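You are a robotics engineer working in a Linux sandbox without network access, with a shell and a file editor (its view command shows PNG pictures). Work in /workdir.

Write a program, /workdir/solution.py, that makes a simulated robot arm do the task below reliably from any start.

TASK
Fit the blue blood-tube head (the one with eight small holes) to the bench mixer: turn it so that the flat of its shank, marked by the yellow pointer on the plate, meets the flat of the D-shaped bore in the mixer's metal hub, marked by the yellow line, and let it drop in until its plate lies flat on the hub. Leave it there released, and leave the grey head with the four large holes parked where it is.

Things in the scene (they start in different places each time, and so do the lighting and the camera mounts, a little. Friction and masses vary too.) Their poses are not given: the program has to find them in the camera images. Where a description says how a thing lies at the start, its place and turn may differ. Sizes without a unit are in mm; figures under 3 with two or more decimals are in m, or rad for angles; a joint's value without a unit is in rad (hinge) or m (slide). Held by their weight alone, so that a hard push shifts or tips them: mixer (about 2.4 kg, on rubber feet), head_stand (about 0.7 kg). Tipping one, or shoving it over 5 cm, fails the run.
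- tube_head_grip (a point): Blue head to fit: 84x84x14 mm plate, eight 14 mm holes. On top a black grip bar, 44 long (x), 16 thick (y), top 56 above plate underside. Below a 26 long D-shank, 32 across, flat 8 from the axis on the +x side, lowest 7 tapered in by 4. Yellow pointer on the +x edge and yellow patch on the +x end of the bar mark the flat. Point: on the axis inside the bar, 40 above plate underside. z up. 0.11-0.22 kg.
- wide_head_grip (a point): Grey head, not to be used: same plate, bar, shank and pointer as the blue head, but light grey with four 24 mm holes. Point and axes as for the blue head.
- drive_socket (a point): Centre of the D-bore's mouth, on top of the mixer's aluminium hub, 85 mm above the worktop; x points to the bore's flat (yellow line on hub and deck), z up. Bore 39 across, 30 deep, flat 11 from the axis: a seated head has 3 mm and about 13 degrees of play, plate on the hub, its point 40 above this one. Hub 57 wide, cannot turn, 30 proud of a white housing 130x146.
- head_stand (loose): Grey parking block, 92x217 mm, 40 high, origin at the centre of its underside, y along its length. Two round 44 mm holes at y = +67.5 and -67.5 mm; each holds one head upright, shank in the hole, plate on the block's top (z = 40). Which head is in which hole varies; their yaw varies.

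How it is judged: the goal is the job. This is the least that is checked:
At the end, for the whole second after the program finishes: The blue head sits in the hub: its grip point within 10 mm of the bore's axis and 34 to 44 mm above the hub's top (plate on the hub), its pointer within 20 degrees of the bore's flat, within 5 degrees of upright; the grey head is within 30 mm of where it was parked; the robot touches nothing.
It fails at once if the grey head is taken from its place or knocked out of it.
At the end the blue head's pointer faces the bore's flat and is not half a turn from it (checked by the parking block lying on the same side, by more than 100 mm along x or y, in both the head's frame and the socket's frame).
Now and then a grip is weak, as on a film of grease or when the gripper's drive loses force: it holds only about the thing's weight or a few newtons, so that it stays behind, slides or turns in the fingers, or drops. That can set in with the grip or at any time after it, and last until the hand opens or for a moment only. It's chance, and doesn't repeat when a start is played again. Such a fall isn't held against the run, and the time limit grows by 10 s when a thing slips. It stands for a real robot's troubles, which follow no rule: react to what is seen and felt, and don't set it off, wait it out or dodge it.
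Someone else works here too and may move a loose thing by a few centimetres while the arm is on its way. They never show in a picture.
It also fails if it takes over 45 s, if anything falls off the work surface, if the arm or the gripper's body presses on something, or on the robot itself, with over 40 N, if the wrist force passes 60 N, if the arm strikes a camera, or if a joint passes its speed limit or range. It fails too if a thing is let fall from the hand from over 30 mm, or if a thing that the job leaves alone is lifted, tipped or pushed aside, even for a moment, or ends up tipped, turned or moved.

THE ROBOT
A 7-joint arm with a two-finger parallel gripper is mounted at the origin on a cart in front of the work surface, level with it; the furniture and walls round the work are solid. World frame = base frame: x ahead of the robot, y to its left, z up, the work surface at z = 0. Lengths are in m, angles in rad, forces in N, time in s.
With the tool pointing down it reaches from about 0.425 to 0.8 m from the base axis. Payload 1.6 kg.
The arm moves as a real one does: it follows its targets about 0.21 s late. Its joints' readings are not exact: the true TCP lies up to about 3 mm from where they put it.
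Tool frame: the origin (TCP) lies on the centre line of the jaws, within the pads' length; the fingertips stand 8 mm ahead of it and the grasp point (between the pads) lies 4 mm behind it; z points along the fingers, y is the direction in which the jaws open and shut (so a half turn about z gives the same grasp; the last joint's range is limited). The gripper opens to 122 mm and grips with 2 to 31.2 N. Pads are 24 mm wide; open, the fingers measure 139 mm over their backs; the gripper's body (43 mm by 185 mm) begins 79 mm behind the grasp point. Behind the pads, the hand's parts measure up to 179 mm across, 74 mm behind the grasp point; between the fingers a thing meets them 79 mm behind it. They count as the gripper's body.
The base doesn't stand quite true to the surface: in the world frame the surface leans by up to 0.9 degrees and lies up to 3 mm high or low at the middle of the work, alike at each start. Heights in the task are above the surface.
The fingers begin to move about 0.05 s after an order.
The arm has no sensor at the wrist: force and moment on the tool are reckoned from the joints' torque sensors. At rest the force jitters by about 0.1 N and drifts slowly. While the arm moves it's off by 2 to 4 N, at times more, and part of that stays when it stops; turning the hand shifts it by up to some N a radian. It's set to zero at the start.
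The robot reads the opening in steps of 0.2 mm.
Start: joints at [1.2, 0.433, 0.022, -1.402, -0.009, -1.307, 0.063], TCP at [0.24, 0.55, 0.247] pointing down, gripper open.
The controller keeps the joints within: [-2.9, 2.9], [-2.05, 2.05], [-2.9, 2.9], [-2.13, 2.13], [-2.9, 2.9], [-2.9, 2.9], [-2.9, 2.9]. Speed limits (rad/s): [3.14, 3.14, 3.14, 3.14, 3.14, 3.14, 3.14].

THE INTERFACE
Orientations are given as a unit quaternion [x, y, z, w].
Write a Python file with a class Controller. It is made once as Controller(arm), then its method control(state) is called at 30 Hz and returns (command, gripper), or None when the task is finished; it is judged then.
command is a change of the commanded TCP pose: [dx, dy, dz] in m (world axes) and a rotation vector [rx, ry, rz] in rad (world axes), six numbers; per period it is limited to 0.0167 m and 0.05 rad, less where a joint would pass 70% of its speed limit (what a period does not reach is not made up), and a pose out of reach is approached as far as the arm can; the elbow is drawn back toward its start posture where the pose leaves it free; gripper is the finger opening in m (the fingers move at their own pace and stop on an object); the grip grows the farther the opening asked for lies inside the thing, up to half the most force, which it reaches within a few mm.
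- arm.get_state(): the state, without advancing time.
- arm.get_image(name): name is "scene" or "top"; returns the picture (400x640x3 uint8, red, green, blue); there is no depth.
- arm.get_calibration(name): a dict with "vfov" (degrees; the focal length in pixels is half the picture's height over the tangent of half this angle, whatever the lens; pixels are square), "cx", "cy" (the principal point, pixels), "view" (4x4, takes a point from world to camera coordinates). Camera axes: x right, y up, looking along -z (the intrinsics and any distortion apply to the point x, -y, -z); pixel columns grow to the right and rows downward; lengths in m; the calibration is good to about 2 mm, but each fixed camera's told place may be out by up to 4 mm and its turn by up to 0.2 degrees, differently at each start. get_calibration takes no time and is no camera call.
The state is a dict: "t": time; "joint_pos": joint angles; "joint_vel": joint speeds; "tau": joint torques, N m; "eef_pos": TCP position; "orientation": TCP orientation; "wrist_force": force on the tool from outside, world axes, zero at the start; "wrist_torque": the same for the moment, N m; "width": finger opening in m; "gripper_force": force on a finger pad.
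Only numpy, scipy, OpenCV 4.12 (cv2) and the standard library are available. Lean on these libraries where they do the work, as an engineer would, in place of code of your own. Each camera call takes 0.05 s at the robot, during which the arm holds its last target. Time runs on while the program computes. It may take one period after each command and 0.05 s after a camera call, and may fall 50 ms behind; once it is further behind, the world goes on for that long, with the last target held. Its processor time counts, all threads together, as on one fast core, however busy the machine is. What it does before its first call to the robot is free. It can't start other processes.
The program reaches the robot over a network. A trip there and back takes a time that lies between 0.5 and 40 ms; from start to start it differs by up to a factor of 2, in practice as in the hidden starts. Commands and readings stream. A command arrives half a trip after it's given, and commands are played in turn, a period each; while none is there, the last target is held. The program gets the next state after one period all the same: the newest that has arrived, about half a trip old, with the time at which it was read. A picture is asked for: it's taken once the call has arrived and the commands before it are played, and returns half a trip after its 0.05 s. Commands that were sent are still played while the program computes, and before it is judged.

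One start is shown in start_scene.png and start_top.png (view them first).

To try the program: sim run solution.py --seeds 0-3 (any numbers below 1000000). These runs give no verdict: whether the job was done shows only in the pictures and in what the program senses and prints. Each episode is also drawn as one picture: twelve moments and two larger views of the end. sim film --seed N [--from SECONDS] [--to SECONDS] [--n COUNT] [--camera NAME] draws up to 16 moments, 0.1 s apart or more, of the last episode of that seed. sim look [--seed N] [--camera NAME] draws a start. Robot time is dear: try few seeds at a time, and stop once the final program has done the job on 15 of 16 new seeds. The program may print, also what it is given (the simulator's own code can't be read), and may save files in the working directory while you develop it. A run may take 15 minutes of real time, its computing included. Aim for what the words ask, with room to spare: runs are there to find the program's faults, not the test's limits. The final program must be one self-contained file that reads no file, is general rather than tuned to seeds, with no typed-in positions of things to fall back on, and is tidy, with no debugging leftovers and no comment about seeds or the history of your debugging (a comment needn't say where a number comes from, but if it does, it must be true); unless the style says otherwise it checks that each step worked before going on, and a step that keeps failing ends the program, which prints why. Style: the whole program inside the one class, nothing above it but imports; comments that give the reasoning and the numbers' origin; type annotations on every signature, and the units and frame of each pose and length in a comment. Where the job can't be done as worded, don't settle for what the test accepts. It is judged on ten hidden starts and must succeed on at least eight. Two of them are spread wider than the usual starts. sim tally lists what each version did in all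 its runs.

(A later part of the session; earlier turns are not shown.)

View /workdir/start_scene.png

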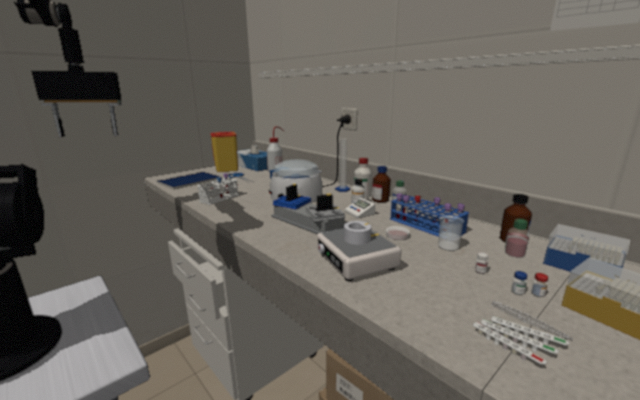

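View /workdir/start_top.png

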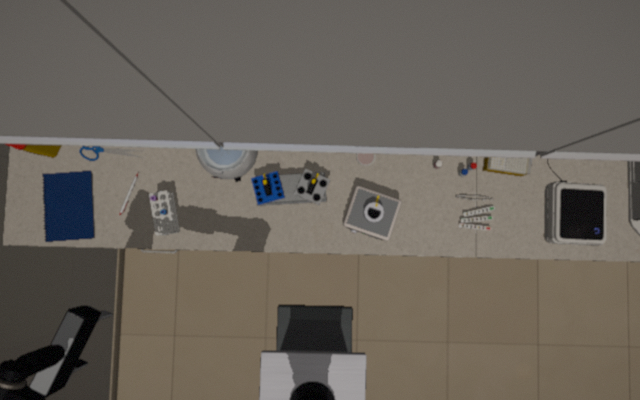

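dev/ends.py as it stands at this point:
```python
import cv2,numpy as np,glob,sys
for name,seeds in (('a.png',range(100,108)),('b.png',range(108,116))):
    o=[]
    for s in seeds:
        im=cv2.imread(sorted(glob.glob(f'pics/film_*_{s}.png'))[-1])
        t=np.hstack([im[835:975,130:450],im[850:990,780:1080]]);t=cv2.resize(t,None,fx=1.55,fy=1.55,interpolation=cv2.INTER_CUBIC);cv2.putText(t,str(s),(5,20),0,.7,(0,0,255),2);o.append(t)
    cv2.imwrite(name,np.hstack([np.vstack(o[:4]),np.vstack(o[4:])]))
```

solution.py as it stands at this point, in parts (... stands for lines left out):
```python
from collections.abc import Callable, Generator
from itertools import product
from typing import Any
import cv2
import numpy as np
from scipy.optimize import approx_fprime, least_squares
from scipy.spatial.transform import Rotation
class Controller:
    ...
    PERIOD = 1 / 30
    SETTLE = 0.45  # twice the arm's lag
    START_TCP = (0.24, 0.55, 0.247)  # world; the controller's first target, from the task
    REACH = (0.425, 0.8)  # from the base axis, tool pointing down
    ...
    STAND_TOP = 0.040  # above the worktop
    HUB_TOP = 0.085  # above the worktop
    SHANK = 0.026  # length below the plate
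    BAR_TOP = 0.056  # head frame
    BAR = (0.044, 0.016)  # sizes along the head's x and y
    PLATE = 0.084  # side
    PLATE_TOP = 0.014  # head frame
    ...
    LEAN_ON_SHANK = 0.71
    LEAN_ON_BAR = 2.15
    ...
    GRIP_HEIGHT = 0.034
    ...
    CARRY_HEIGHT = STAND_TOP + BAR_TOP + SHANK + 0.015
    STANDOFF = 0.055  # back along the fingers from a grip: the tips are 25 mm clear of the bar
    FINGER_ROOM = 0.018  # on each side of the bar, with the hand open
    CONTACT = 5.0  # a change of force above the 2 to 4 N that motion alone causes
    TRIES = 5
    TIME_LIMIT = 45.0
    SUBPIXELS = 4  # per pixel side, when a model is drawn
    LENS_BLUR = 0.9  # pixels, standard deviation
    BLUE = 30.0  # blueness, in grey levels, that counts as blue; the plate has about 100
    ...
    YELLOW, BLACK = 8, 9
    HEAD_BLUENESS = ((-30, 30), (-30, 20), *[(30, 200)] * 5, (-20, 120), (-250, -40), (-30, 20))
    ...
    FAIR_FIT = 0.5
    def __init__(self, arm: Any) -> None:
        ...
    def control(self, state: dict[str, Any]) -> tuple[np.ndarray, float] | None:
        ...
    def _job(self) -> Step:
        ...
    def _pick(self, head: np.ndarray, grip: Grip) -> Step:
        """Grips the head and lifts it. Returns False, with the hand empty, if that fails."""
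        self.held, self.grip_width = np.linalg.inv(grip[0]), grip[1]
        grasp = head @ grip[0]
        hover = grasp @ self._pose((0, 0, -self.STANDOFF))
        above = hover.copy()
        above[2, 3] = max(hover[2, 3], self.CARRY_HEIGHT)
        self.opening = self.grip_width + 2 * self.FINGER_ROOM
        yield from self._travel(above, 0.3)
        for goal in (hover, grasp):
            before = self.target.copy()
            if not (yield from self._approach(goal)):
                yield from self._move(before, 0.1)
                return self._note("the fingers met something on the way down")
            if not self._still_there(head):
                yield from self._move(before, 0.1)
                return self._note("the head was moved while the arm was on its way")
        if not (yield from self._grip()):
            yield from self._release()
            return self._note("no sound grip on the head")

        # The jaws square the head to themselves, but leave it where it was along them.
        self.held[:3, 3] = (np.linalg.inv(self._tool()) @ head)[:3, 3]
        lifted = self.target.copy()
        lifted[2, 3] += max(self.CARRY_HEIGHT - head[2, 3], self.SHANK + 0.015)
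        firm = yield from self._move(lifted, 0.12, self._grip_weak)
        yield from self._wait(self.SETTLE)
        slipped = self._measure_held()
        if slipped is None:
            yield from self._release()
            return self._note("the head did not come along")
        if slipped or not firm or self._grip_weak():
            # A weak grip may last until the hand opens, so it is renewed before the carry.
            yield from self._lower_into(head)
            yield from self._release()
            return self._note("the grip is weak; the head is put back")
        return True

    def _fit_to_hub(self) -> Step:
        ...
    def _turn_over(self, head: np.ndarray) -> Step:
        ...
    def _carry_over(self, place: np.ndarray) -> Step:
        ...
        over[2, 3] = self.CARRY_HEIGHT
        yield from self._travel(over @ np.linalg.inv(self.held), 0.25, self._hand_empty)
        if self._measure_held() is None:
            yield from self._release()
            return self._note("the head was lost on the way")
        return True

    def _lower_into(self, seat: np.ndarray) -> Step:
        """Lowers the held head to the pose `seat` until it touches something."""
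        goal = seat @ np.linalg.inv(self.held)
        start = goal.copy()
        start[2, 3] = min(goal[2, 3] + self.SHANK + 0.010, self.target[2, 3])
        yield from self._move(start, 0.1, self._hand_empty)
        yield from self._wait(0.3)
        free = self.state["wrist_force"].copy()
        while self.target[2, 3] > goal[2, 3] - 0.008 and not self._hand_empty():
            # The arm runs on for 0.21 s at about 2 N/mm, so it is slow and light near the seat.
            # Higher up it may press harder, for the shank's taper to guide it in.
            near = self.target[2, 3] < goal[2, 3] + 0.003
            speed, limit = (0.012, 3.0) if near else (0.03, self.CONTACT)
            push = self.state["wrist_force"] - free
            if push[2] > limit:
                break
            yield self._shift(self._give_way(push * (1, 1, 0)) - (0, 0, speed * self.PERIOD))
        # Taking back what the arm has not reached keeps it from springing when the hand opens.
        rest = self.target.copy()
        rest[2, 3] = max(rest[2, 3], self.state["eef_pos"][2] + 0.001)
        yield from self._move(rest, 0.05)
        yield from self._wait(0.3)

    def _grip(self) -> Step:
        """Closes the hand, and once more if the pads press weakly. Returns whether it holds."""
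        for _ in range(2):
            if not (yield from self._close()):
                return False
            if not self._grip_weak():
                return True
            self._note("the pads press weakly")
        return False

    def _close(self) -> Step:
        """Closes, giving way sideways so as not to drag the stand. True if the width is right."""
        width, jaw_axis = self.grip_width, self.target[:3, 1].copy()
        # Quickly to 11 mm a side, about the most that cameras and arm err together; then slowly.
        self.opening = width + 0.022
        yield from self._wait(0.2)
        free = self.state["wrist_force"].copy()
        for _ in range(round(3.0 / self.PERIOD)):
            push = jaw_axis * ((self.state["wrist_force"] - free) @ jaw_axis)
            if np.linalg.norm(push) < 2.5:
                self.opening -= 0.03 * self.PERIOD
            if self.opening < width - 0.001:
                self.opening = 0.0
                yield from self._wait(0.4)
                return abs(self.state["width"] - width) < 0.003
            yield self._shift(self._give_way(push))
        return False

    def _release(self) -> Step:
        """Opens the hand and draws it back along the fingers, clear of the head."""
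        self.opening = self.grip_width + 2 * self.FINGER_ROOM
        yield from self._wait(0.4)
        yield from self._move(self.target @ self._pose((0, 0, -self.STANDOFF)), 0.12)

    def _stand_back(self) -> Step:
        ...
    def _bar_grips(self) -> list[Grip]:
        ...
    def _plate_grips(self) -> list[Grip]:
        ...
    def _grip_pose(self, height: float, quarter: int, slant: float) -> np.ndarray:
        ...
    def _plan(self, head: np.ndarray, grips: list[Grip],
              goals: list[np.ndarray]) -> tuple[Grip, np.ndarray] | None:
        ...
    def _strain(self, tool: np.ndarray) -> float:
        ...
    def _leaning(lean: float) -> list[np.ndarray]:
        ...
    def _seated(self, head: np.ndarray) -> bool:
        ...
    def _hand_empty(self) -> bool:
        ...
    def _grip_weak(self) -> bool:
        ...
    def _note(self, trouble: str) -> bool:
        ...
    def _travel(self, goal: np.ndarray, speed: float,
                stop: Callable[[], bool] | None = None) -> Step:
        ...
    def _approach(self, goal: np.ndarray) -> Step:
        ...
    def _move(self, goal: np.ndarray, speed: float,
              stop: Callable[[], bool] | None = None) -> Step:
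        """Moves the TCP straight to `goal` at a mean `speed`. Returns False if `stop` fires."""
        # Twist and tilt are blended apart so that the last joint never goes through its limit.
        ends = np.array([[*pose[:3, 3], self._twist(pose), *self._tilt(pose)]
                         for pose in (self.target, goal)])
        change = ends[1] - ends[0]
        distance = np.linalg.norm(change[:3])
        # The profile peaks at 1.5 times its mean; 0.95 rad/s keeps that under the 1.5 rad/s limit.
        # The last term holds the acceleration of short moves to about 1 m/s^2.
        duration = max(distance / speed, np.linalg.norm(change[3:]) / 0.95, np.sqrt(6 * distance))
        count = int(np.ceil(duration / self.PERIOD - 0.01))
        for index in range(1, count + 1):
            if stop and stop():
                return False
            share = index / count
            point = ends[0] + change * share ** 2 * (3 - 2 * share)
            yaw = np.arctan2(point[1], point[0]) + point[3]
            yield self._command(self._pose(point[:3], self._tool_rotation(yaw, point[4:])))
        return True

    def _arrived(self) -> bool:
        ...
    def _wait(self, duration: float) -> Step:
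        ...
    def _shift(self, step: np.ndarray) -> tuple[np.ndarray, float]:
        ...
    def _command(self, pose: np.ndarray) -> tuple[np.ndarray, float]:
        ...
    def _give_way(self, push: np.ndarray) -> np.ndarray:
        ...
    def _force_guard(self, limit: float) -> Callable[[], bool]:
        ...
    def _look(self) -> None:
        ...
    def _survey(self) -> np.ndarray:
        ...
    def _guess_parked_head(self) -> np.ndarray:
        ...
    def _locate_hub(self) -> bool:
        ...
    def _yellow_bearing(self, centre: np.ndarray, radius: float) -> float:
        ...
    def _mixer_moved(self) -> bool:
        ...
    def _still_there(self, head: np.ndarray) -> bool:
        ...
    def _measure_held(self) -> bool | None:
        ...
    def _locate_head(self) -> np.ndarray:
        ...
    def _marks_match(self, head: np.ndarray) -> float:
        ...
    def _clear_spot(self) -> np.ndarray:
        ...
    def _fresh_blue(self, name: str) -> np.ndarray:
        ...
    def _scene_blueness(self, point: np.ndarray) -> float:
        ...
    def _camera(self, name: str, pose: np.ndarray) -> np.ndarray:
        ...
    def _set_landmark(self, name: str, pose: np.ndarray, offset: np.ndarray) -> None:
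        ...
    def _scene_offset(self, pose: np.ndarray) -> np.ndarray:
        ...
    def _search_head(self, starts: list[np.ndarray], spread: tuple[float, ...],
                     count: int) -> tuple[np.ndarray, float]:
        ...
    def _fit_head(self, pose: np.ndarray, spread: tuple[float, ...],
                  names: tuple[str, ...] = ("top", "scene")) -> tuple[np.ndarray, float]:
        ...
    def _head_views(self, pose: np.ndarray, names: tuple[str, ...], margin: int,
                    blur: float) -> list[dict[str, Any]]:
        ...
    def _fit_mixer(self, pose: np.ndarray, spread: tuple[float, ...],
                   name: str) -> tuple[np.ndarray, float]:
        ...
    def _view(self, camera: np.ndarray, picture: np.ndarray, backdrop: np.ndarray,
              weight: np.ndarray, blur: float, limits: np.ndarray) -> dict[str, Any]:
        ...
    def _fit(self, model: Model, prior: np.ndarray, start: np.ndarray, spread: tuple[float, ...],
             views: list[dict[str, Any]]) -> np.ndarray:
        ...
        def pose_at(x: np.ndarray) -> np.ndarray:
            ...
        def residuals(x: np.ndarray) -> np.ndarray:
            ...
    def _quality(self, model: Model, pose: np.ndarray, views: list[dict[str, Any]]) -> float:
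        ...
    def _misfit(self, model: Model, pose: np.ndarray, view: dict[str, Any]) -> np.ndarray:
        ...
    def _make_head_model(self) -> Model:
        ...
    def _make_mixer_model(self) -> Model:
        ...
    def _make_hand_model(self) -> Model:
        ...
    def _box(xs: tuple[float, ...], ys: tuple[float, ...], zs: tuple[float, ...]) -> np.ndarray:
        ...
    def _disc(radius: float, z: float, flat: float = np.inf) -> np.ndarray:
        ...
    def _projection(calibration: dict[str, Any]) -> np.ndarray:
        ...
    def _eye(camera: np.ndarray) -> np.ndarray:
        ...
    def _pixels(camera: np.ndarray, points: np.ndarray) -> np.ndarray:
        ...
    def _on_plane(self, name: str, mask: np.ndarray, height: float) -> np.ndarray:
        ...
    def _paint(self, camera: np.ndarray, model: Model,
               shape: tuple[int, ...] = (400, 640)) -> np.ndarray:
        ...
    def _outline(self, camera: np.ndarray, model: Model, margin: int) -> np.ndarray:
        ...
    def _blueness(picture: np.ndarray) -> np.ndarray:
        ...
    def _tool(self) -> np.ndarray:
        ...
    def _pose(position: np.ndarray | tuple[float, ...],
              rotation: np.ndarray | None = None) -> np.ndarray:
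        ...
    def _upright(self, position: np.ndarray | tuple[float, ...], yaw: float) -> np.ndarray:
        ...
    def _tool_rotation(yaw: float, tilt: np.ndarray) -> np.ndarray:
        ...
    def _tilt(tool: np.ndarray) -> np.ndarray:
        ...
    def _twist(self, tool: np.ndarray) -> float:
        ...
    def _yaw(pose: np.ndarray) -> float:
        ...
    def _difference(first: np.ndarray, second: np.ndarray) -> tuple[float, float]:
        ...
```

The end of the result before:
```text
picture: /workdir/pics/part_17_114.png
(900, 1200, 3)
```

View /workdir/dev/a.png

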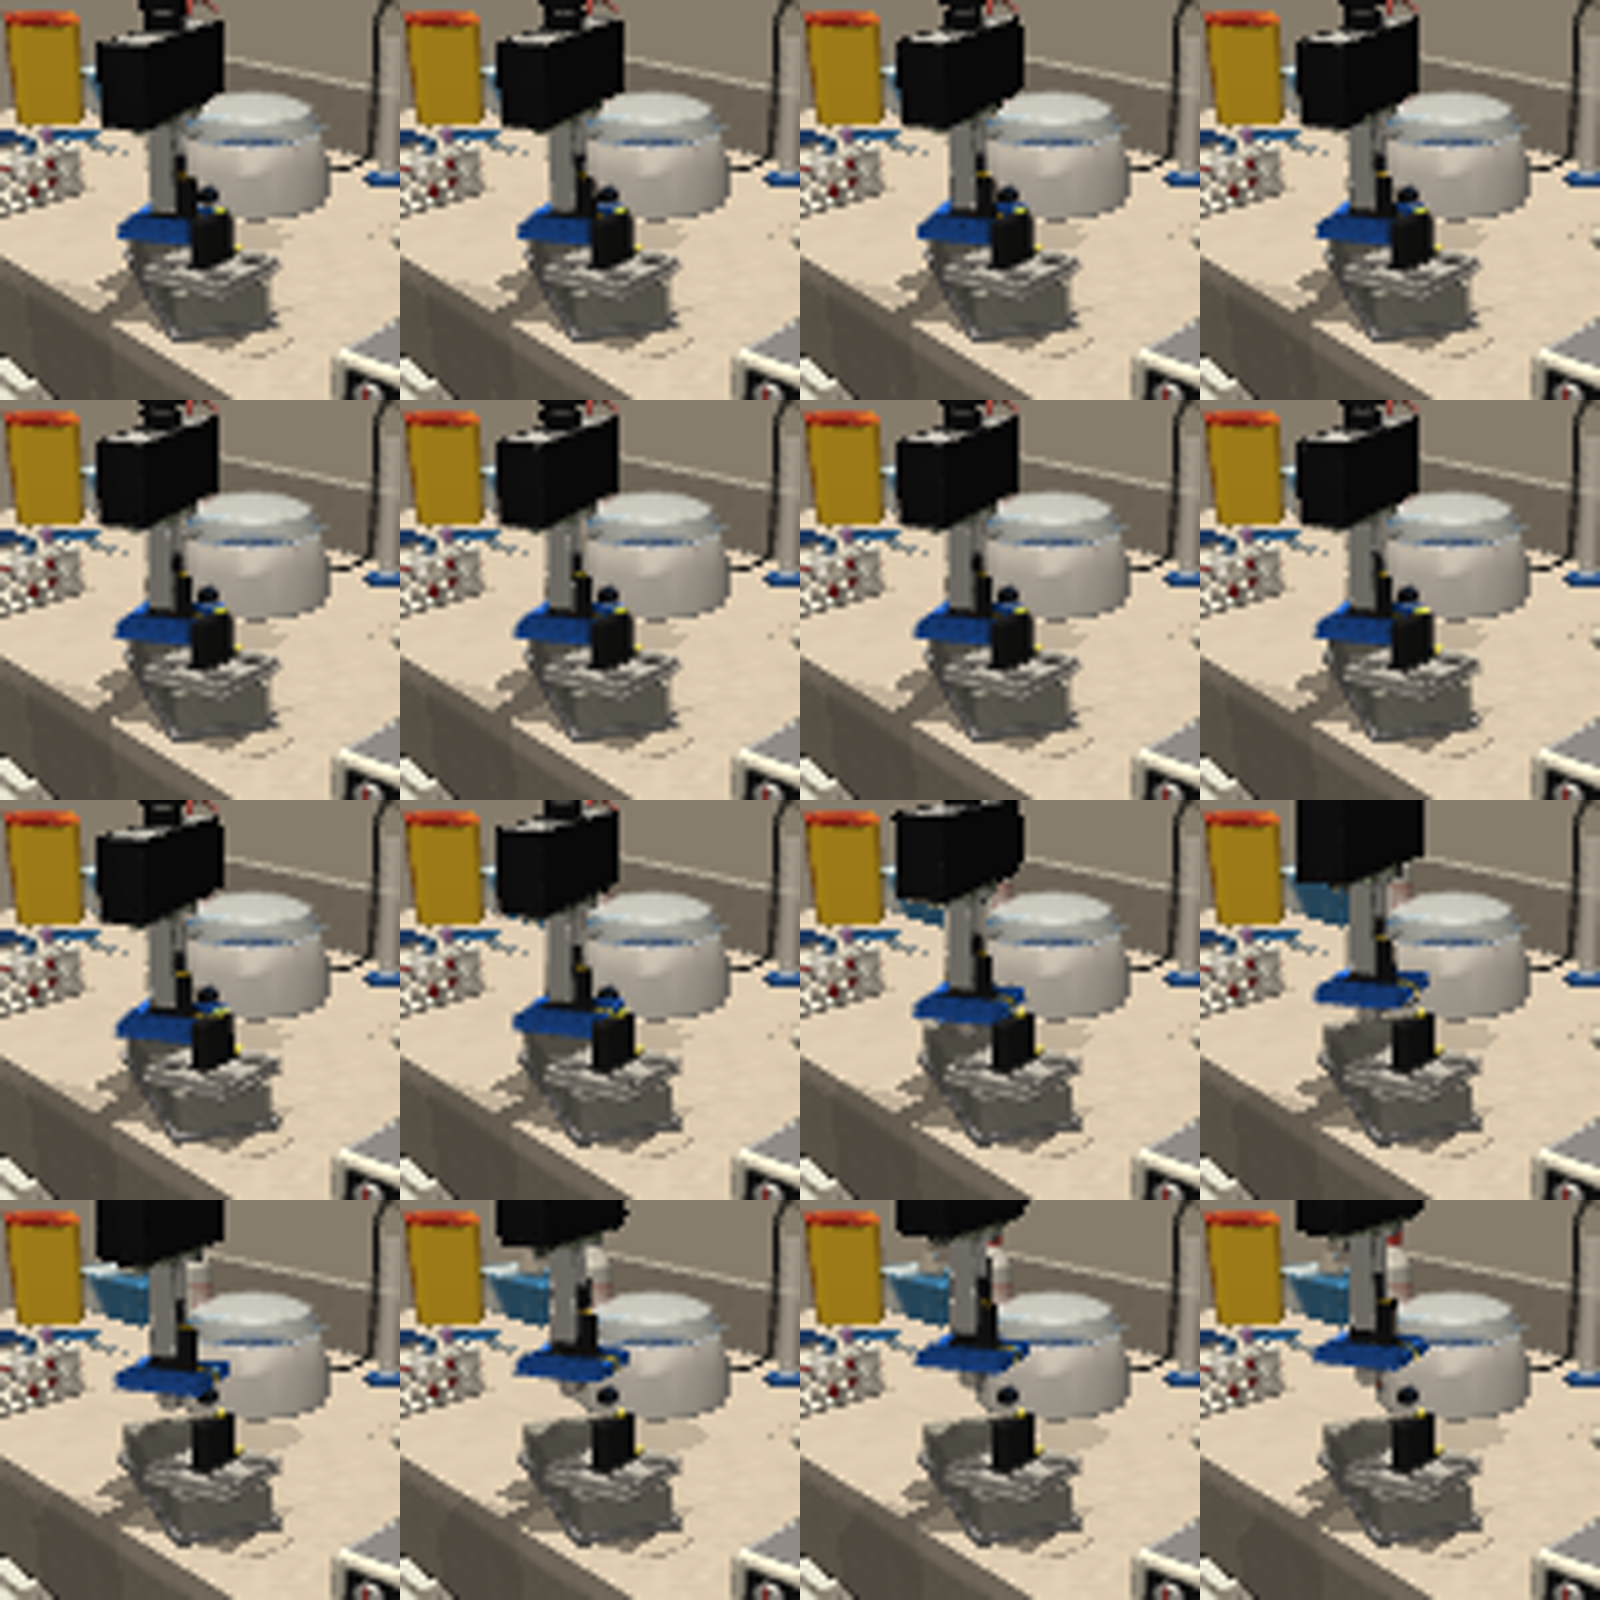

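```bash
cd /workdir; python3 - <<'E'
import pickle,numpy as np,glob
from scipy.spatial.transform import Rotation as R
np.set_printoptions(suppress=True,linewidth=200,precision=2)
cal,pics,log=pickle.load(open(glob.glob('log/r*')[0],'rb'))
for st,T,w in log[::5]:
  if st['t']<4.5: print('%.2f'%st['t'],np.round(T[:3,3]*1e3),np.round((st['eef_pos']-T[:3,3])*1e3),'%.3f'%(R.from_quat(st['orientation'])*R.from_matrix(T[:3,:3]).inv()).magnitude(),st['joint_pos'])
for f in glob.glob('log/r*')+sorted(glob.glob('dev/log/r*')):
    cal,pics,log=pickle.load(open(f,'rb'))
    if len(pics)<3: continue
    L=[l for l in log if pics[2][0]['t']<l[0]['t']<pics[2][0]['t']+1.2 and l[0]['width']>.0165]
    print(f[-14:],' '.join('%.0f:%.2f'%(l[0]['width']*1e3,l[0]['gripper_force']) for l in L[6::2]), 'free max',max(l[0]['gripper_force'] for l in log if l[0]['t']<pics[2][0]['t']))
E
```

```text
0.00 [240. 550. 247.] [-2. -1. -4.] 0.007 [ 1.2   0.43  0.03 -1.41 -0.01 -1.3   0.06]
0.47 [248. 540. 244.] [-10.   8.  -1.] 0.049 [ 1.2   0.43  0.03 -1.41 -0.01 -1.3   0.06]
0.64 [269. 514. 237.] [-30.  30.   6.] 0.152 [ 1.2   0.43  0.01 -1.42 -0.   -1.29  0.09]
0.81 [302. 476. 226.] [-40.  46.  12.] 0.245 [ 1.18  0.41 -0.03 -1.46  0.01 -1.27  0.14]
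0.97 [341. 428. 213.] [-50.  60.  15.] 0.323 [ 1.15  0.4  -0.08 -1.51  0.03 -1.23  0.23]
1.14 [385. 375. 198.] [-56.  69.  18.] 0.388 [ 1.09  0.39 -0.14 -1.56  0.06 -1.19  0.34]
1.31 [430. 320. 183.] [-58.  73.  21.] 0.449 [ 1.02  0.39 -0.21 -1.6   0.09 -1.15  0.44]
1.48 [474. 268. 168.] [-57.  72.  24.] 0.491 [ 0.94  0.4  -0.27 -1.62  0.12 -1.12  0.54]
1.64 [512. 221. 155.] [-53.  66.  21.] 0.494 [ 0.84  0.44 -0.31 -1.63  0.15 -1.09  0.63]
1.81 [542. 185. 145.] [-46.  51.  17.] 0.441 [ 0.75  0.48 -0.35 -1.61  0.19 -1.09  0.74]
1.98 [562. 162. 139.] [-31.  34.  13.] 0.352 [ 0.66  0.53 -0.38 -1.58  0.22 -1.08  0.84]
2.14 [567. 156. 137.] [-15.  13.   7.] 0.245 [ 0.6   0.56 -0.38 -1.55  0.23 -1.07  0.91]
2.31 [567. 156. 137.] [-5. -1.  4.] 0.179 [ 0.57  0.57 -0.38 -1.54  0.23 -1.07  0.95]
2.48 [567. 156. 137.] [-2. -0.  1.] 0.168 [ 0.56  0.57 -0.35 -1.54  0.22 -1.07  0.97]
2.64 [567. 156. 137.] [-1.  1. -1.] 0.167 [ 0.55  0.57 -0.33 -1.54  0.2  -1.07  0.98]
2.81 [567. 156. 137.] [ 0.  1. -3.] 0.167 [ 0.53  0.57 -0.32 -1.54  0.19 -1.07  0.99]
2.98 [567. 156. 137.] [ 1.  1. -3.] 0.166 [ 0.52  0.57 -0.3  -1.54  0.18 -1.07  1.  ]
3.14 [567. 156. 136.] [-0.  0. -0.] 0.080 [ 0.51  0.56 -0.28 -1.54  0.17 -1.06  1.01]
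3.31 [567. 156. 137.] [ 0.  0. -0.] 0.098 [ 0.51  0.56 -0.28 -1.54  0.17 -1.06  1.08]
3.48 [567. 156. 137.] [-0.  0.  1.] 0.031 [ 0.51  0.55 -0.28 -1.54  0.17 -1.06  1.15]
3.64 [567. 156. 137.] [-1. -1.  2.] 0.007 [ 0.5   0.55 -0.27 -1.55  0.16 -1.06  1.18]
3.81 [567. 156. 134.] [-1. -1.  5.] 0.002 [ 0.49  0.55 -0.26 -1.55  0.15 -1.06  1.19]
3.98 [567. 156. 129.] [-1. -0.  7.] 0.003 [ 0.48  0.54 -0.24 -1.56  0.14 -1.06  1.2 ]
4.14 [567. 156. 129.] [-1. -1.  4.] 0.003 [ 0.48  0.54 -0.23 -1.56  0.14 -1.05  1.2 ]
4.31 [567. 156. 129.] [-1. -1.  2.] 0.001 [ 0.47  0.54 -0.21 -1.57  0.13 -1.04  1.21]
015257_977.pkl 39:0.00 37:0.00 36:0.12 34:0.11 32:0.21 30:0.06 28:0.03 26:0.02 24:0.34 22:0.55 20:0.70 18:0.91 free max 0.0
035666_956.pkl 39:0.00 37:0.00 36:0.00 34:0.00 32:0.00 30:0.00 28:0.00 26:0.00 24:0.12 22:0.11 20:0.10 18:0.10 free max 0.0
046813_259.pkl 39:0.00 37:0.00 36:0.00 34:0.00 32:0.00 30:0.00 28:0.00 26:0.00 24:0.00 22:0.00 20:0.05 18:0.08 free max 0.0
046813_372.pkl 39:0.00 37:0.00 36:0.00 34:0.00 32:0.00 30:0.00 28:0.00 26:0.00 24:0.00 22:0.00 20:0.02 18:0.06 free max 0.0
r101658_43.pkl 40:0.00 38:0.00 36:0.00 34:0.00 32:0.00 30:0.00 28:0.00 26:0.00 24:0.00 22:0.00 20:0.12 18:0.18 free max 0.0
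212746_218.pkl 40:0.00 38:0.00 36:0.00 34:0.00 32:0.00 30:0.00 28:0.00 26:0.00 24:0.12 22:0.07 20:0.09 18:0.10 free max 0.0
212746_489.pkl 39:0.00 38:0.00 36:0.00 34:0.00 32:0.00 30:0.00 28:0.00 26:0.00 24:0.10 22:0.08 20:0.09 18:0.09 free max 0.0
212746_757.pkl 39:0.00 38:0.00 36:0.00 34:0.00 32:0.00 30:0.00 28:0.00 26:0.00 24:0.10 22:0.08 20:0.09 18:0.09 free max 0.0
260862_717.pkl 39:0.00 37:0.00 36:0.00 34:0.00 32:0.00 30:0.00 28:0.00 26:0.00 24:0.00 22:0.00 20:0.00 18:0.00 free max 0.0
274845_790.pkl 39:0.00 37:0.00 36:0.00 34:0.00 32:0.00 30:0.00 28:0.00 26:0.00 24:0.19 22:0.21 20:0.22 18:0.22 free max 0.0
300578_691.pkl 39:0.00 37:0.00 36:0.00 34:0.00 32:0.00 30:0.00 28:0.00 26:0.00 24:0.00 22:0.18 20:0.11 18:0.12 free max 0.0
425074_335.pkl 40:0.00 38:0.00 36:0.00 34:0.00 32:0.00 30:0.00 28:0.00 26:0.00 24:0.00 22:0.00 20:0.00 18:0.11 free max 0.0
491153_781.pkl 39:0.00 37:0.00 36:0.00 34:0.00 32:0.00 30:0.00 28:0.00 26:0.00 24:0.00 22:0.07 20:0.08 18:0.05 free max 0.0
r546807_57.pkl 39:0.00 37:0.00 36:0.00 34:0.00 32:0.00 30:0.00 28:0.00 26:0.00 24:0.00 22:0.00 20:0.08 18:0.13 free max 0.0
546807_967.pkl 39:0.00 37:0.00 36:0.00 34:0.00 32:0.00 30:0.00 28:0.00 26:0.00 24:0.00 22:0.00 20:0.12 18:0.13 free max 0.0
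837874_825.pkl 40:0.00 38:0.00 36:0.00 34:0.00 32:0.00 30:0.00 28:0.00 26:0.00 24:0.00 22:0.00 20:0.00 18:0.00 free max 0.0
851488_530.pkl 40:0.00 38:0.00 36:0.00 34:0.00 32:0.00 30:0.00 28:0.00 26:0.00 24:0.00 22:0.24 20:0.20 18:0.15 free max 0.0
966554_128.pkl 39:0.00 37:0.00 36:0.00 34:0.00 32:0.00 30:0.06 28:0.01 26:0.00 24:0.00 22:0.00 20:0.58 18:0.91 free max 0.0
990122_926.pkl 39:0.00 37:0.00 36:0.00 34:0.00 32:0.00 30:0.00 28:0.00 26:0.00 24:0.00 22:0.00 20:0.00 18:0.05 free max 0.0
r993633_17.pkl 40:0.00 38:0.00 36:0.00 34:0.00 32:0.00 30:0.00 28:0.00 26:0.00 24:0.00 22:0.17 20:0.13 18:0.17 free max 0.0
995113_167.pkl 39:0.00 37:0.00 36:0.00 34:0.00 32:0.00 30:0.00 28:0.00 26:0.00 24:0.00 22:0.17 20:0.06 18:0.01 free max 0.0
```

```bash
cd /workdir; python3 - <<'E'
s=open('solution.py').read()
def rep(a,b):
    global s
    assert s.count(a)==1,a
    s=s.replace(a,b)
def between(a,b,new):
    global s
    i=s.index(a);j=s.index(b,i);s=s[:i]+new+s[j:]
between("    def _grip(self)","    def _release",'''    def _centre_by_touch(self, head: np.ndarray) -> Step:
        """Centres the open jaws on the head at the pose `head`, just seen in the pictures.

        Cameras and arm may disagree by 10 mm. Closing off-centre by more than the 6 mm of play
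        in the parking hole would drag the stand, which slides at a force too small to feel at
        the wrist. The opening at a pad's first touch tells how far off the hand is, and the way
        the head then moves tells to which side.
        """
        spread = (0.005, 0.005, 0.002, 0, 0, 0.05)
        before, _ = self._fit_head(head, spread)
        # A pad reads 0 in the air and about 0.1 N as it slides the head. At 40 mm/s the fingers
        # run on by less than the 3 mm that the head is to be pushed.
        while self.state["gripper_force"] < 0.02 and self.opening > self.grip_width:
            self.opening -= 0.04 * self.PERIOD
            yield self._command(self.target)
        offset = (self.state["width"] - self.grip_width) / 2
        if offset < 0.003:
            return
        self.opening = self.state["width"] - 2 * 0.003
        yield from self._wait(0.2)
        self._look()
        after, _ = self._fit_head(head, spread)
        pushed = (after - before)[:3, 3] @ self.target[:3, 1]  # along the tool's y
        if abs(pushed) < 0.001:
            self._note("the head was not seen to give way; the hand stays where it is")
            return
        yield from self._move(self.target @ self._pose((0, -np.sign(pushed) * offset, 0)), 0.03)
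        yield from self._wait(self.SETTLE)

    def _grip(self) -> Step:
        """Closes the hand, and once more if the pads press weakly. Returns whether it holds."""
        for _ in range(2):
            self.opening = 0.0
            yield from self._wait(0.5)
            if abs(self.state["width"] - self.grip_width) > 0.003:
                return False
            if not self._grip_weak():
                return True
            self._note("the pads press weakly")
            self.opening = self.grip_width + self.FINGER_ROOM
            yield from self._wait(0.4)
        return False

''')
rep('''        if not (yield from self._grip()):''','''        yield from self._centre_by_touch(head)
        if not (yield from self._grip()):''')
rep("        firm = yield from self._move(lifted","        yield from self._move(lifted")
rep("if slipped or not firm or self._grip_weak():","if slipped or self._grip_weak():")
between("        # The profile peaks at","        count = int(",'''        sweep = np.diff(np.arctan2(ends[:, 1], ends[:, 0]))[0]  # of the bearing from the base
        angle = np.linalg.norm([change[3] + sweep, *change[4:]])
        # The profile peaks at 1.5 times its mean; 0.85 rad/s keeps that under the 1.5 rad/s limit.
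        # The last term holds the acceleration of short moves to about 1 m/s^2.
        duration = max(distance / speed, angle / 0.85, np.sqrt(6 * distance))
''')
open('solution.py','w').write(s)
t=open('dev/devtail.py').read()
i=t.index("    def _close");j=t.index("    def _lower_into")
t=t[:i]+'''    def _centre_by_touch(s,h):
        p=s.target.copy();yield from super()._centre_by_touch(h);print(' %.1f centre'%s.state['t'],(np.linalg.inv(p)@s.target)[:3,3]*1e3,round(s.state['width']*1e3,1))
'''+t[j:]
open('dev/devtail.py','w').write(t)
E
awk 'length>100{print FNR": "length}' solution.py; cat solution.py dev/devtail.py > dev/dev.py; sim run dev/dev.py --seeds 114,32,106,25 | grep -vE "look([6-9]|1[0-9])"; sim tally | tail -1
```

```text
seed 114: ran (19.32 s, 1.45 s of it while the program computed)
  peaks (forces smoothed over 0.04 s; joint_speed as a share of its limit): {'wrist_N': 5.52, 'joint_speed': 0.54}
  printed:
    id 015257_391
    head [566.6 155.7  40. ] [  0.    0.  -56.7] hub [ 554.3 -220.2   85. ] [0.  0.  9.1]
     4.2 look1 [566.8 156.2  38.2] [  0.    0.  -56.5] d [ 0.2  0.5 -1.8] q 0.96
     5.6 look2 [567.2 156.5  38.6] [  0.    0.  -57.4] d [ 0.6  0.9 -1.4] q 0.94
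     5.6 look2 [567.  156.1  38.8] [  0.    0.  -56.7] d [ 0.4  0.4 -1.2] q 0.94
     6.5 look3 [565.  155.2  38.4] [  0.    0.  -56.3] d [-1.6 -0.5 -1.6] q 0.95
     7.4 centre [-0.  -9.1  0. ] 28.2
     9.3 look4 [567.5 157.2 135.7] [ -0.   -0.3 -56.5] d [ 1.   1.2 -0.5] q 0.93
     11.5 look5 [ 552.1 -211.1  136.7] [ 0.  -0.4  9.5] d [-3.   6.3 -0.6] q 0.94
     11.5 look5 [ 551.9 -211.2  136.8] [ 0.  -0.2  9.5] d [-11.7   4.8  -1.5] q 0.94
     14.4 lower Fmax [2.3 2.  6.1] Fend [-0.7  1.1  5.2]
     rel [-2.1  1.2 -0.4] [0.  0.  0.4]
    The blue head is seated, at 17.6 s.
seed 32: ran (18.52 s, 0.92 s of it while the program computed)
  peaks (forces smoothed over 0.04 s; joint_speed as a share of its limit): {'wrist_N': 7.56, 'joint_speed': 0.23}
  printed:
    id 966554_509
    head [518.5 182.4  40. ] [  0.    0.  -10.7] hub [ 682.3 -119.1   85. ] [ 0.   0.  -8.2]
     3.2 look1 [518.7 183.5  39.7] [  0.    0.  -11.1] d [ 0.2  1.1 -0.3] q 0.95
     4.7 look2 [518.6 183.3  39.6] [  0.   0. -11.] d [ 0.1  0.9 -0.4] q 0.96
     4.7 look2 [518.7 183.3  39.7] [  0.    0.  -10.9] d [ 0.2  0.8 -0.3] q 0.96
     5.7 look3 [519.1 186.   39.7] [  0.    0.  -10.5] d [ 0.6  3.5 -0.3] q 0.95
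     6.5 centre [-0.   7.1  0. ] 24.2
     8.5 look4 [519.5 183.2 136.7] [ -0.   -3.7 -10.6] d [1.6 1.3 0.3] q 0.95
     10.6 look5 [ 682.7 -117.1  133.1] [ 0.  -0.3 -7.9] d [ 0.8  0.9 -3.6] q 0.95
     10.6 look5 [ 682.5 -117.2  133.2] [ 0.  -0.4 -7.9] d [-7.5  1.9 -5. ] q 0.95
     13.7 lower Fmax [1.2 1.5 8.7] Fend [0.7 0.8 7.7]
     rel [-0.3 -0.1 -1.7] [ 0.   0.  -0.1]
    The blue head is seated, at 17.0 s.
seed 106: ran (19.08 s, 1.32 s of it while the program computed)
  peaks (forces smoothed over 0.04 s; joint_speed as a share of its limit): {'wrist_N': 6.56, 'joint_speed': 0.42}
  printed:
    id 518023_491
    head [539.3 156.3  40. ] [  0.    0.  -45.7] hub [ 599.8 -121.    85. ] [ 0.   0.  -1.4]
     3.9 look1 [539.8 156.9  39.6] [  0.    0.  -45.9] d [ 0.4  0.6 -0.4] q 0.95
     5.3 look2 [539.9 157.2  39.6] [  0.    0.  -46.2] d [ 0.6  0.8 -0.4] q 0.93
     5.3 look2 [539.7 157.1  39.7] [  0.    0.  -46.1] d [ 0.3  0.7 -0.3] q 0.93
     6.6 look3 [537.1 154.4  40.2] [  0.   0. -44.] d [-2.2 -2.   0.2] q 0.93
     7.3 centre [ 0.  -4.7  0. ] 19.3
     9.2 look4 [540.4 156.5 134.5] [ -0.   -2.  -45.5] d [ 1.2  0.1 -0.8] q 0.94
     11.2 look5 [ 597.8 -116.4  136.6] [-0.   1.1 -1.2] d [-1.7  3.6 -0.6] q 0.91
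     11.2 look5 [ 598.5 -116.4  136.3] [-0.   0.9 -1.2] d [-9.9  3.8 -2.3] q 0.91
     14.1 lower Fmax [1.8 2.8 9. ] Fend [0.1 2.3 7.6]
     rel [-0.5 -0.6  0.2] [0.  0.  0.1]
    The blue head is seated, at 17.3 s.
seed 25: ran (18.88 s, 1.38 s of it while the program computed)
  peaks (forces smoothed over 0.04 s; joint_speed as a share of its limit): {'wrist_N': 9.48, 'joint_speed': 0.22}
  printed:
    id 274845_485
    head [590.6  85.9  40. ] [ 0.   0.  38.4] hub [ 607.5 -214.6   85. ] [ 0.  0. -6.]
     3.7 look1 [591.   86.5  39.4] [ 0.   0.  38.8] d [ 0.4  0.6 -0.6] q 0.94
     5.2 look2 [591.7  87.1  40.2] [ 0.   0.  39.2] d [1.1 1.3 0.2] q 0.94
     5.2 look2 [590.9  86.2  40.4] [ 0.  0. 39.] d [0.4 0.4 0.4] q 0.94
     6.4 look3 [589.5  88.7  39.5] [ 0.   0.  39.3] d [-1.1  2.9 -0.5] q 0.94
     7.1 centre [0.  3.8 0. ] 17.5
     9.0 look4 [591.7  87.  137.1] [ 0.   3.1 38.5] d [0.6 0.7 0.3] q 0.93
     11.1 look5 [ 608.9 -216.1  135.5] [ 0.   1.2 -5.8] d [ 1.4 -2.4 -0.9] q 0.95
     11.1 look5 [ 609.1 -216.4  135.6] [ 0.   0.9 -5.8] d [-6.5 -1.9 -2.4] q 0.95
     13.9 lower Fmax [ 2.9  1.9 10.1] Fend [ 0.1 -0.4 10.1]
     rel [-1.6  0.1  1.4] [0.  0.  0.2]
    The blue head is seated, at 17.1 s.
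seed 25 drawn, picture: /workdir/pics/film_55_25.png
seed 32 drawn, picture: /workdir/pics/film_55_32.png
seed 106 drawn, picture: /workdir/pics/film_55_106.png
seed 114 drawn, picture: /workdir/pics/film_55_114.png
4 run
The program as it stands hasn't run.
```

```bash
cd /workdir; sim tally | tail -2; md5sum solution.py; sim run solution.py --seeds 200-207 | grep -v drawn; sim tally | tail -1
```

```text
version 11, dev/dev.py: 4 runs, on seeds 25,32,106,114; peak wrist force 10 N, highest fall 0 mm, largest shift of a thing to be left alone 0 mm
The program as it stands hasn't run.
6a098404761c50b36ae8f00668b0d692  solution.py
seed 200: ran (19.17 s, 1.3 s of it while the program computed)
  peaks (forces smoothed over 0.04 s; joint_speed as a share of its limit): {'wrist_N': 5.32, 'joint_speed': 0.23}
  printed:
    The blue head is seated, at 17.5 s.
seed 201: ran (17.77 s, 1.04 s of it while the program computed)
  peaks (forces smoothed over 0.04 s; joint_speed as a share of its limit): {'wrist_N': 7.03, 'joint_speed': 0.21}
  printed:
    The blue head is seated, at 16.1 s.
seed 202: ran (17.54 s, 1.2 s of it while the program computed)
  peaks (forces smoothed over 0.04 s; joint_speed as a share of its limit): {'wrist_N': 6.05, 'joint_speed': 0.24}
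  printed:
    The blue head is seated, at 15.9 s.
seed 203: ran (23.32 s, 1.4 s of it while the program computed)
  peaks (forces smoothed over 0.04 s; joint_speed as a share of its limit): {'wrist_N': 6.52, 'joint_speed': 0.22}; upsets: ['mixer was moved 23 mm at 10.0 s']
  printed:
    At 10.9 s: the mixer was moved.
    The blue head is seated, at 21.7 s.
seed 204: ran (17.52 s, 1.05 s of it while the program computed)
  peaks (forces smoothed over 0.04 s; joint_speed as a share of its limit): {'wrist_N': 6.48, 'joint_speed': 0.24}
  printed:
    The blue head is seated, at 15.9 s.
seed 205: ran (21.82 s, 1.28 s of it while the program computed)
  peaks (forces smoothed over 0.04 s; joint_speed as a share of its limit): {'wrist_N': 2.35, 'joint_speed': 0.24}; upsets: ['mixer was moved 21 mm at 8.8 s']
  printed:
    At 9.8 s: the mixer was moved.
    The blue head is seated, at 20.3 s.
seed 206: ran (21.59 s, 1.52 s of it while the program computed)
  peaks (forces smoothed over 0.04 s; joint_speed as a share of its limit): {'wrist_N': 2.7, 'joint_speed': 0.22}; upsets: ['mixer was moved 22 mm at 8.9 s']
  printed:
    At 9.8 s: the mixer was moved.
    The blue head is seated, at 20.0 s.
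seed 207: ran (22.17 s, 1.33 s of it while the program computed)
  peaks (forces smoothed over 0.04 s; joint_speed as a share of its limit): {'wrist_N': 6.1, 'joint_speed': 0.22}; upsets: ['mixer was moved 16 mm at 9.1 s']
  printed:
    At 10.4 s: the mixer was moved.
    The blue head is seated, at 20.6 s.
8 run
version 12, solution.py as it stands: 8 runs, on seeds 200-207; peak wrist force 7 N, highest fall 0 mm, largest shift of a thing to be left alone 0 mm
```

```bash
cd /workdir; sim run solution.py --seeds 208-215 | grep -v drawn; sim tally | tail -1; sed -i 's/range(100,108)/range(200,208)/; s/range(108,116)/range(208,216)/; s/cv2.imwrite(name/cv2.imwrite("dev\/"+name/' dev/ends.py; python3 dev/ends.py; md5sum solution.py
```

View /workdir/dev/a.png

View /workdir/dev/b.png

```text
seed 208: ran (18.74 s, 1.13 s of it while the program computed)
  peaks (forces smoothed over 0.04 s; joint_speed as a share of its limit): {'wrist_N': 8.72, 'joint_speed': 0.23}
  printed:
    The blue head is seated, at 17.1 s.
seed 209: ran (17.46 s, 0.92 s of it while the program computed)
  peaks (forces smoothed over 0.04 s; joint_speed as a share of its limit): {'wrist_N': 9.12, 'joint_speed': 0.26}
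  printed:
    The blue head is seated, at 15.9 s.
seed 210: ran (22.14 s, 1.74 s of it while the program computed)
  peaks (forces smoothed over 0.04 s; joint_speed as a share of its limit): {'wrist_N': 6.82, 'joint_speed': 0.24}; upsets: ['mixer was moved 23 mm at 9.2 s']
  printed:
    At 10.2 s: the mixer was moved.
    The blue head is seated, at 20.4 s.
seed 211: ran (23.11 s, 1.57 s of it while the program computed)
  peaks (forces smoothed over 0.04 s; joint_speed as a share of its limit): {'wrist_N': 5.17, 'joint_speed': 0.33}; upsets: ['mixer was moved 22 mm at 10.1 s']
  printed:
    At 11.0 s: the mixer was moved.
    The blue head is seated, at 21.6 s.
seed 212: ran (18.27 s, 1.3 s of it while the program computed)
  peaks (forces smoothed over 0.04 s; joint_speed as a share of its limit): {'wrist_N': 6.91, 'joint_speed': 0.24}
  printed:
    The blue head is seated, at 16.6 s.
seed 213: ran (18.31 s, 1.07 s of it while the program computed)
  peaks (forces smoothed over 0.04 s; joint_speed as a share of its limit): {'wrist_N': 7.84, 'joint_speed': 0.24}
  printed:
    The blue head is seated, at 16.7 s.
seed 214: ran (23.34 s, 1.87 s of it while the program computed)
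  peaks (forces smoothed over 0.04 s; joint_speed as a share of its limit): {'wrist_N': 7.44, 'joint_speed': 0.47}; upsets: ['mixer was moved 24 mm at 10.1 s']
  printed:
    At 11.2 s: the mixer was moved.
    The blue head is seated, at 21.5 s.
seed 215: ran (21.42 s, 1.33 s of it while the program computed)
  peaks (forces smoothed over 0.04 s; joint_speed as a share of its limit): {'wrist_N': 6.45, 'joint_speed': 0.39}; upsets: ['mixer was moved 25 mm at 2.5 s']
  printed:
    At 9.9 s: the mixer was moved.
    The blue head is seated, at 19.9 s.
8 run
version 12, solution.py as it stands: 16 runs, on seeds 200-215; peak wrist force 9 N, highest fall 0 mm, largest shift of a thing to be left alone 0 mm
6a098404761c50b36ae8f00668b0d692  solution.py
```

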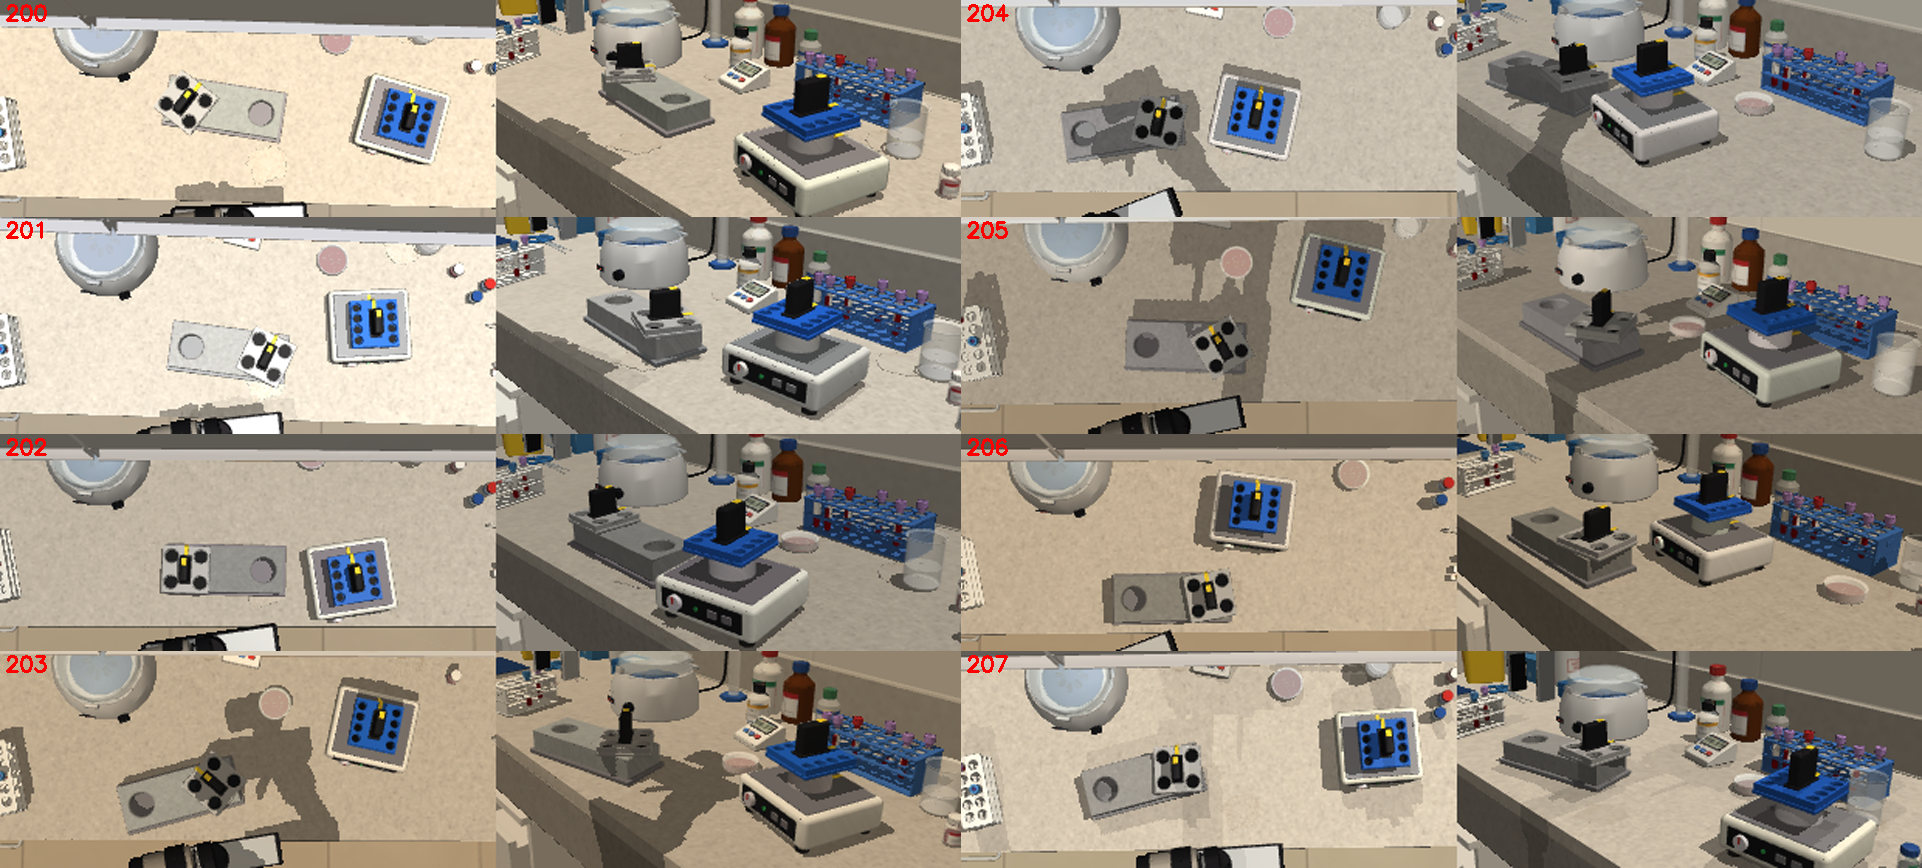

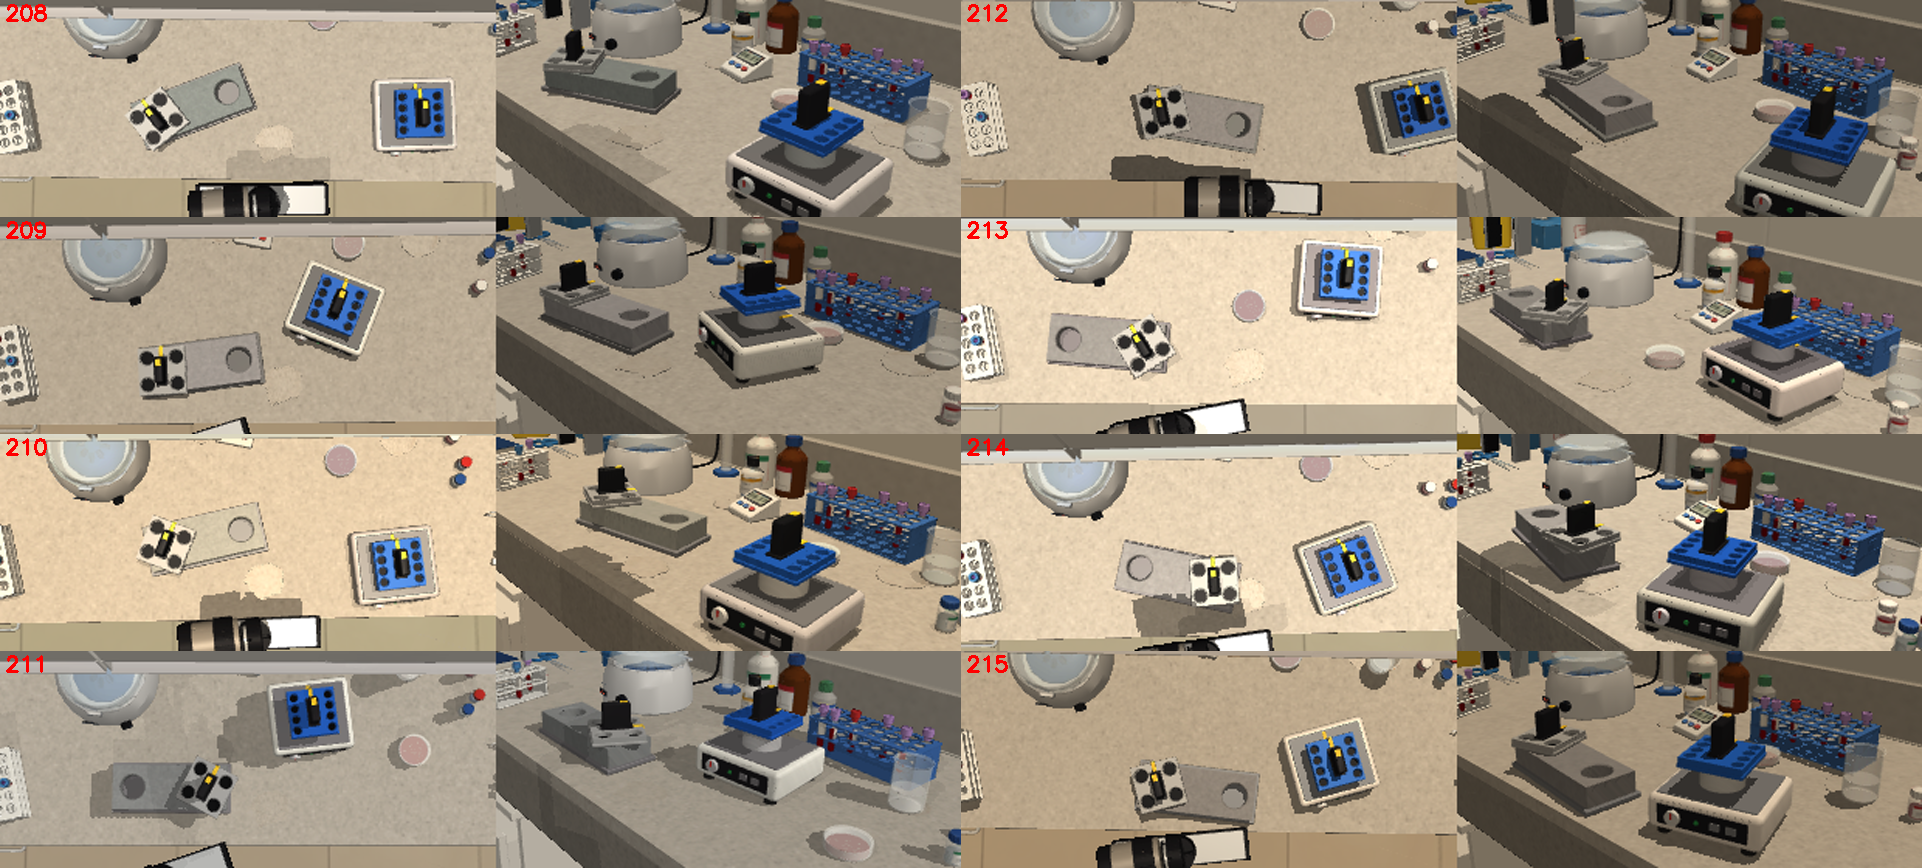

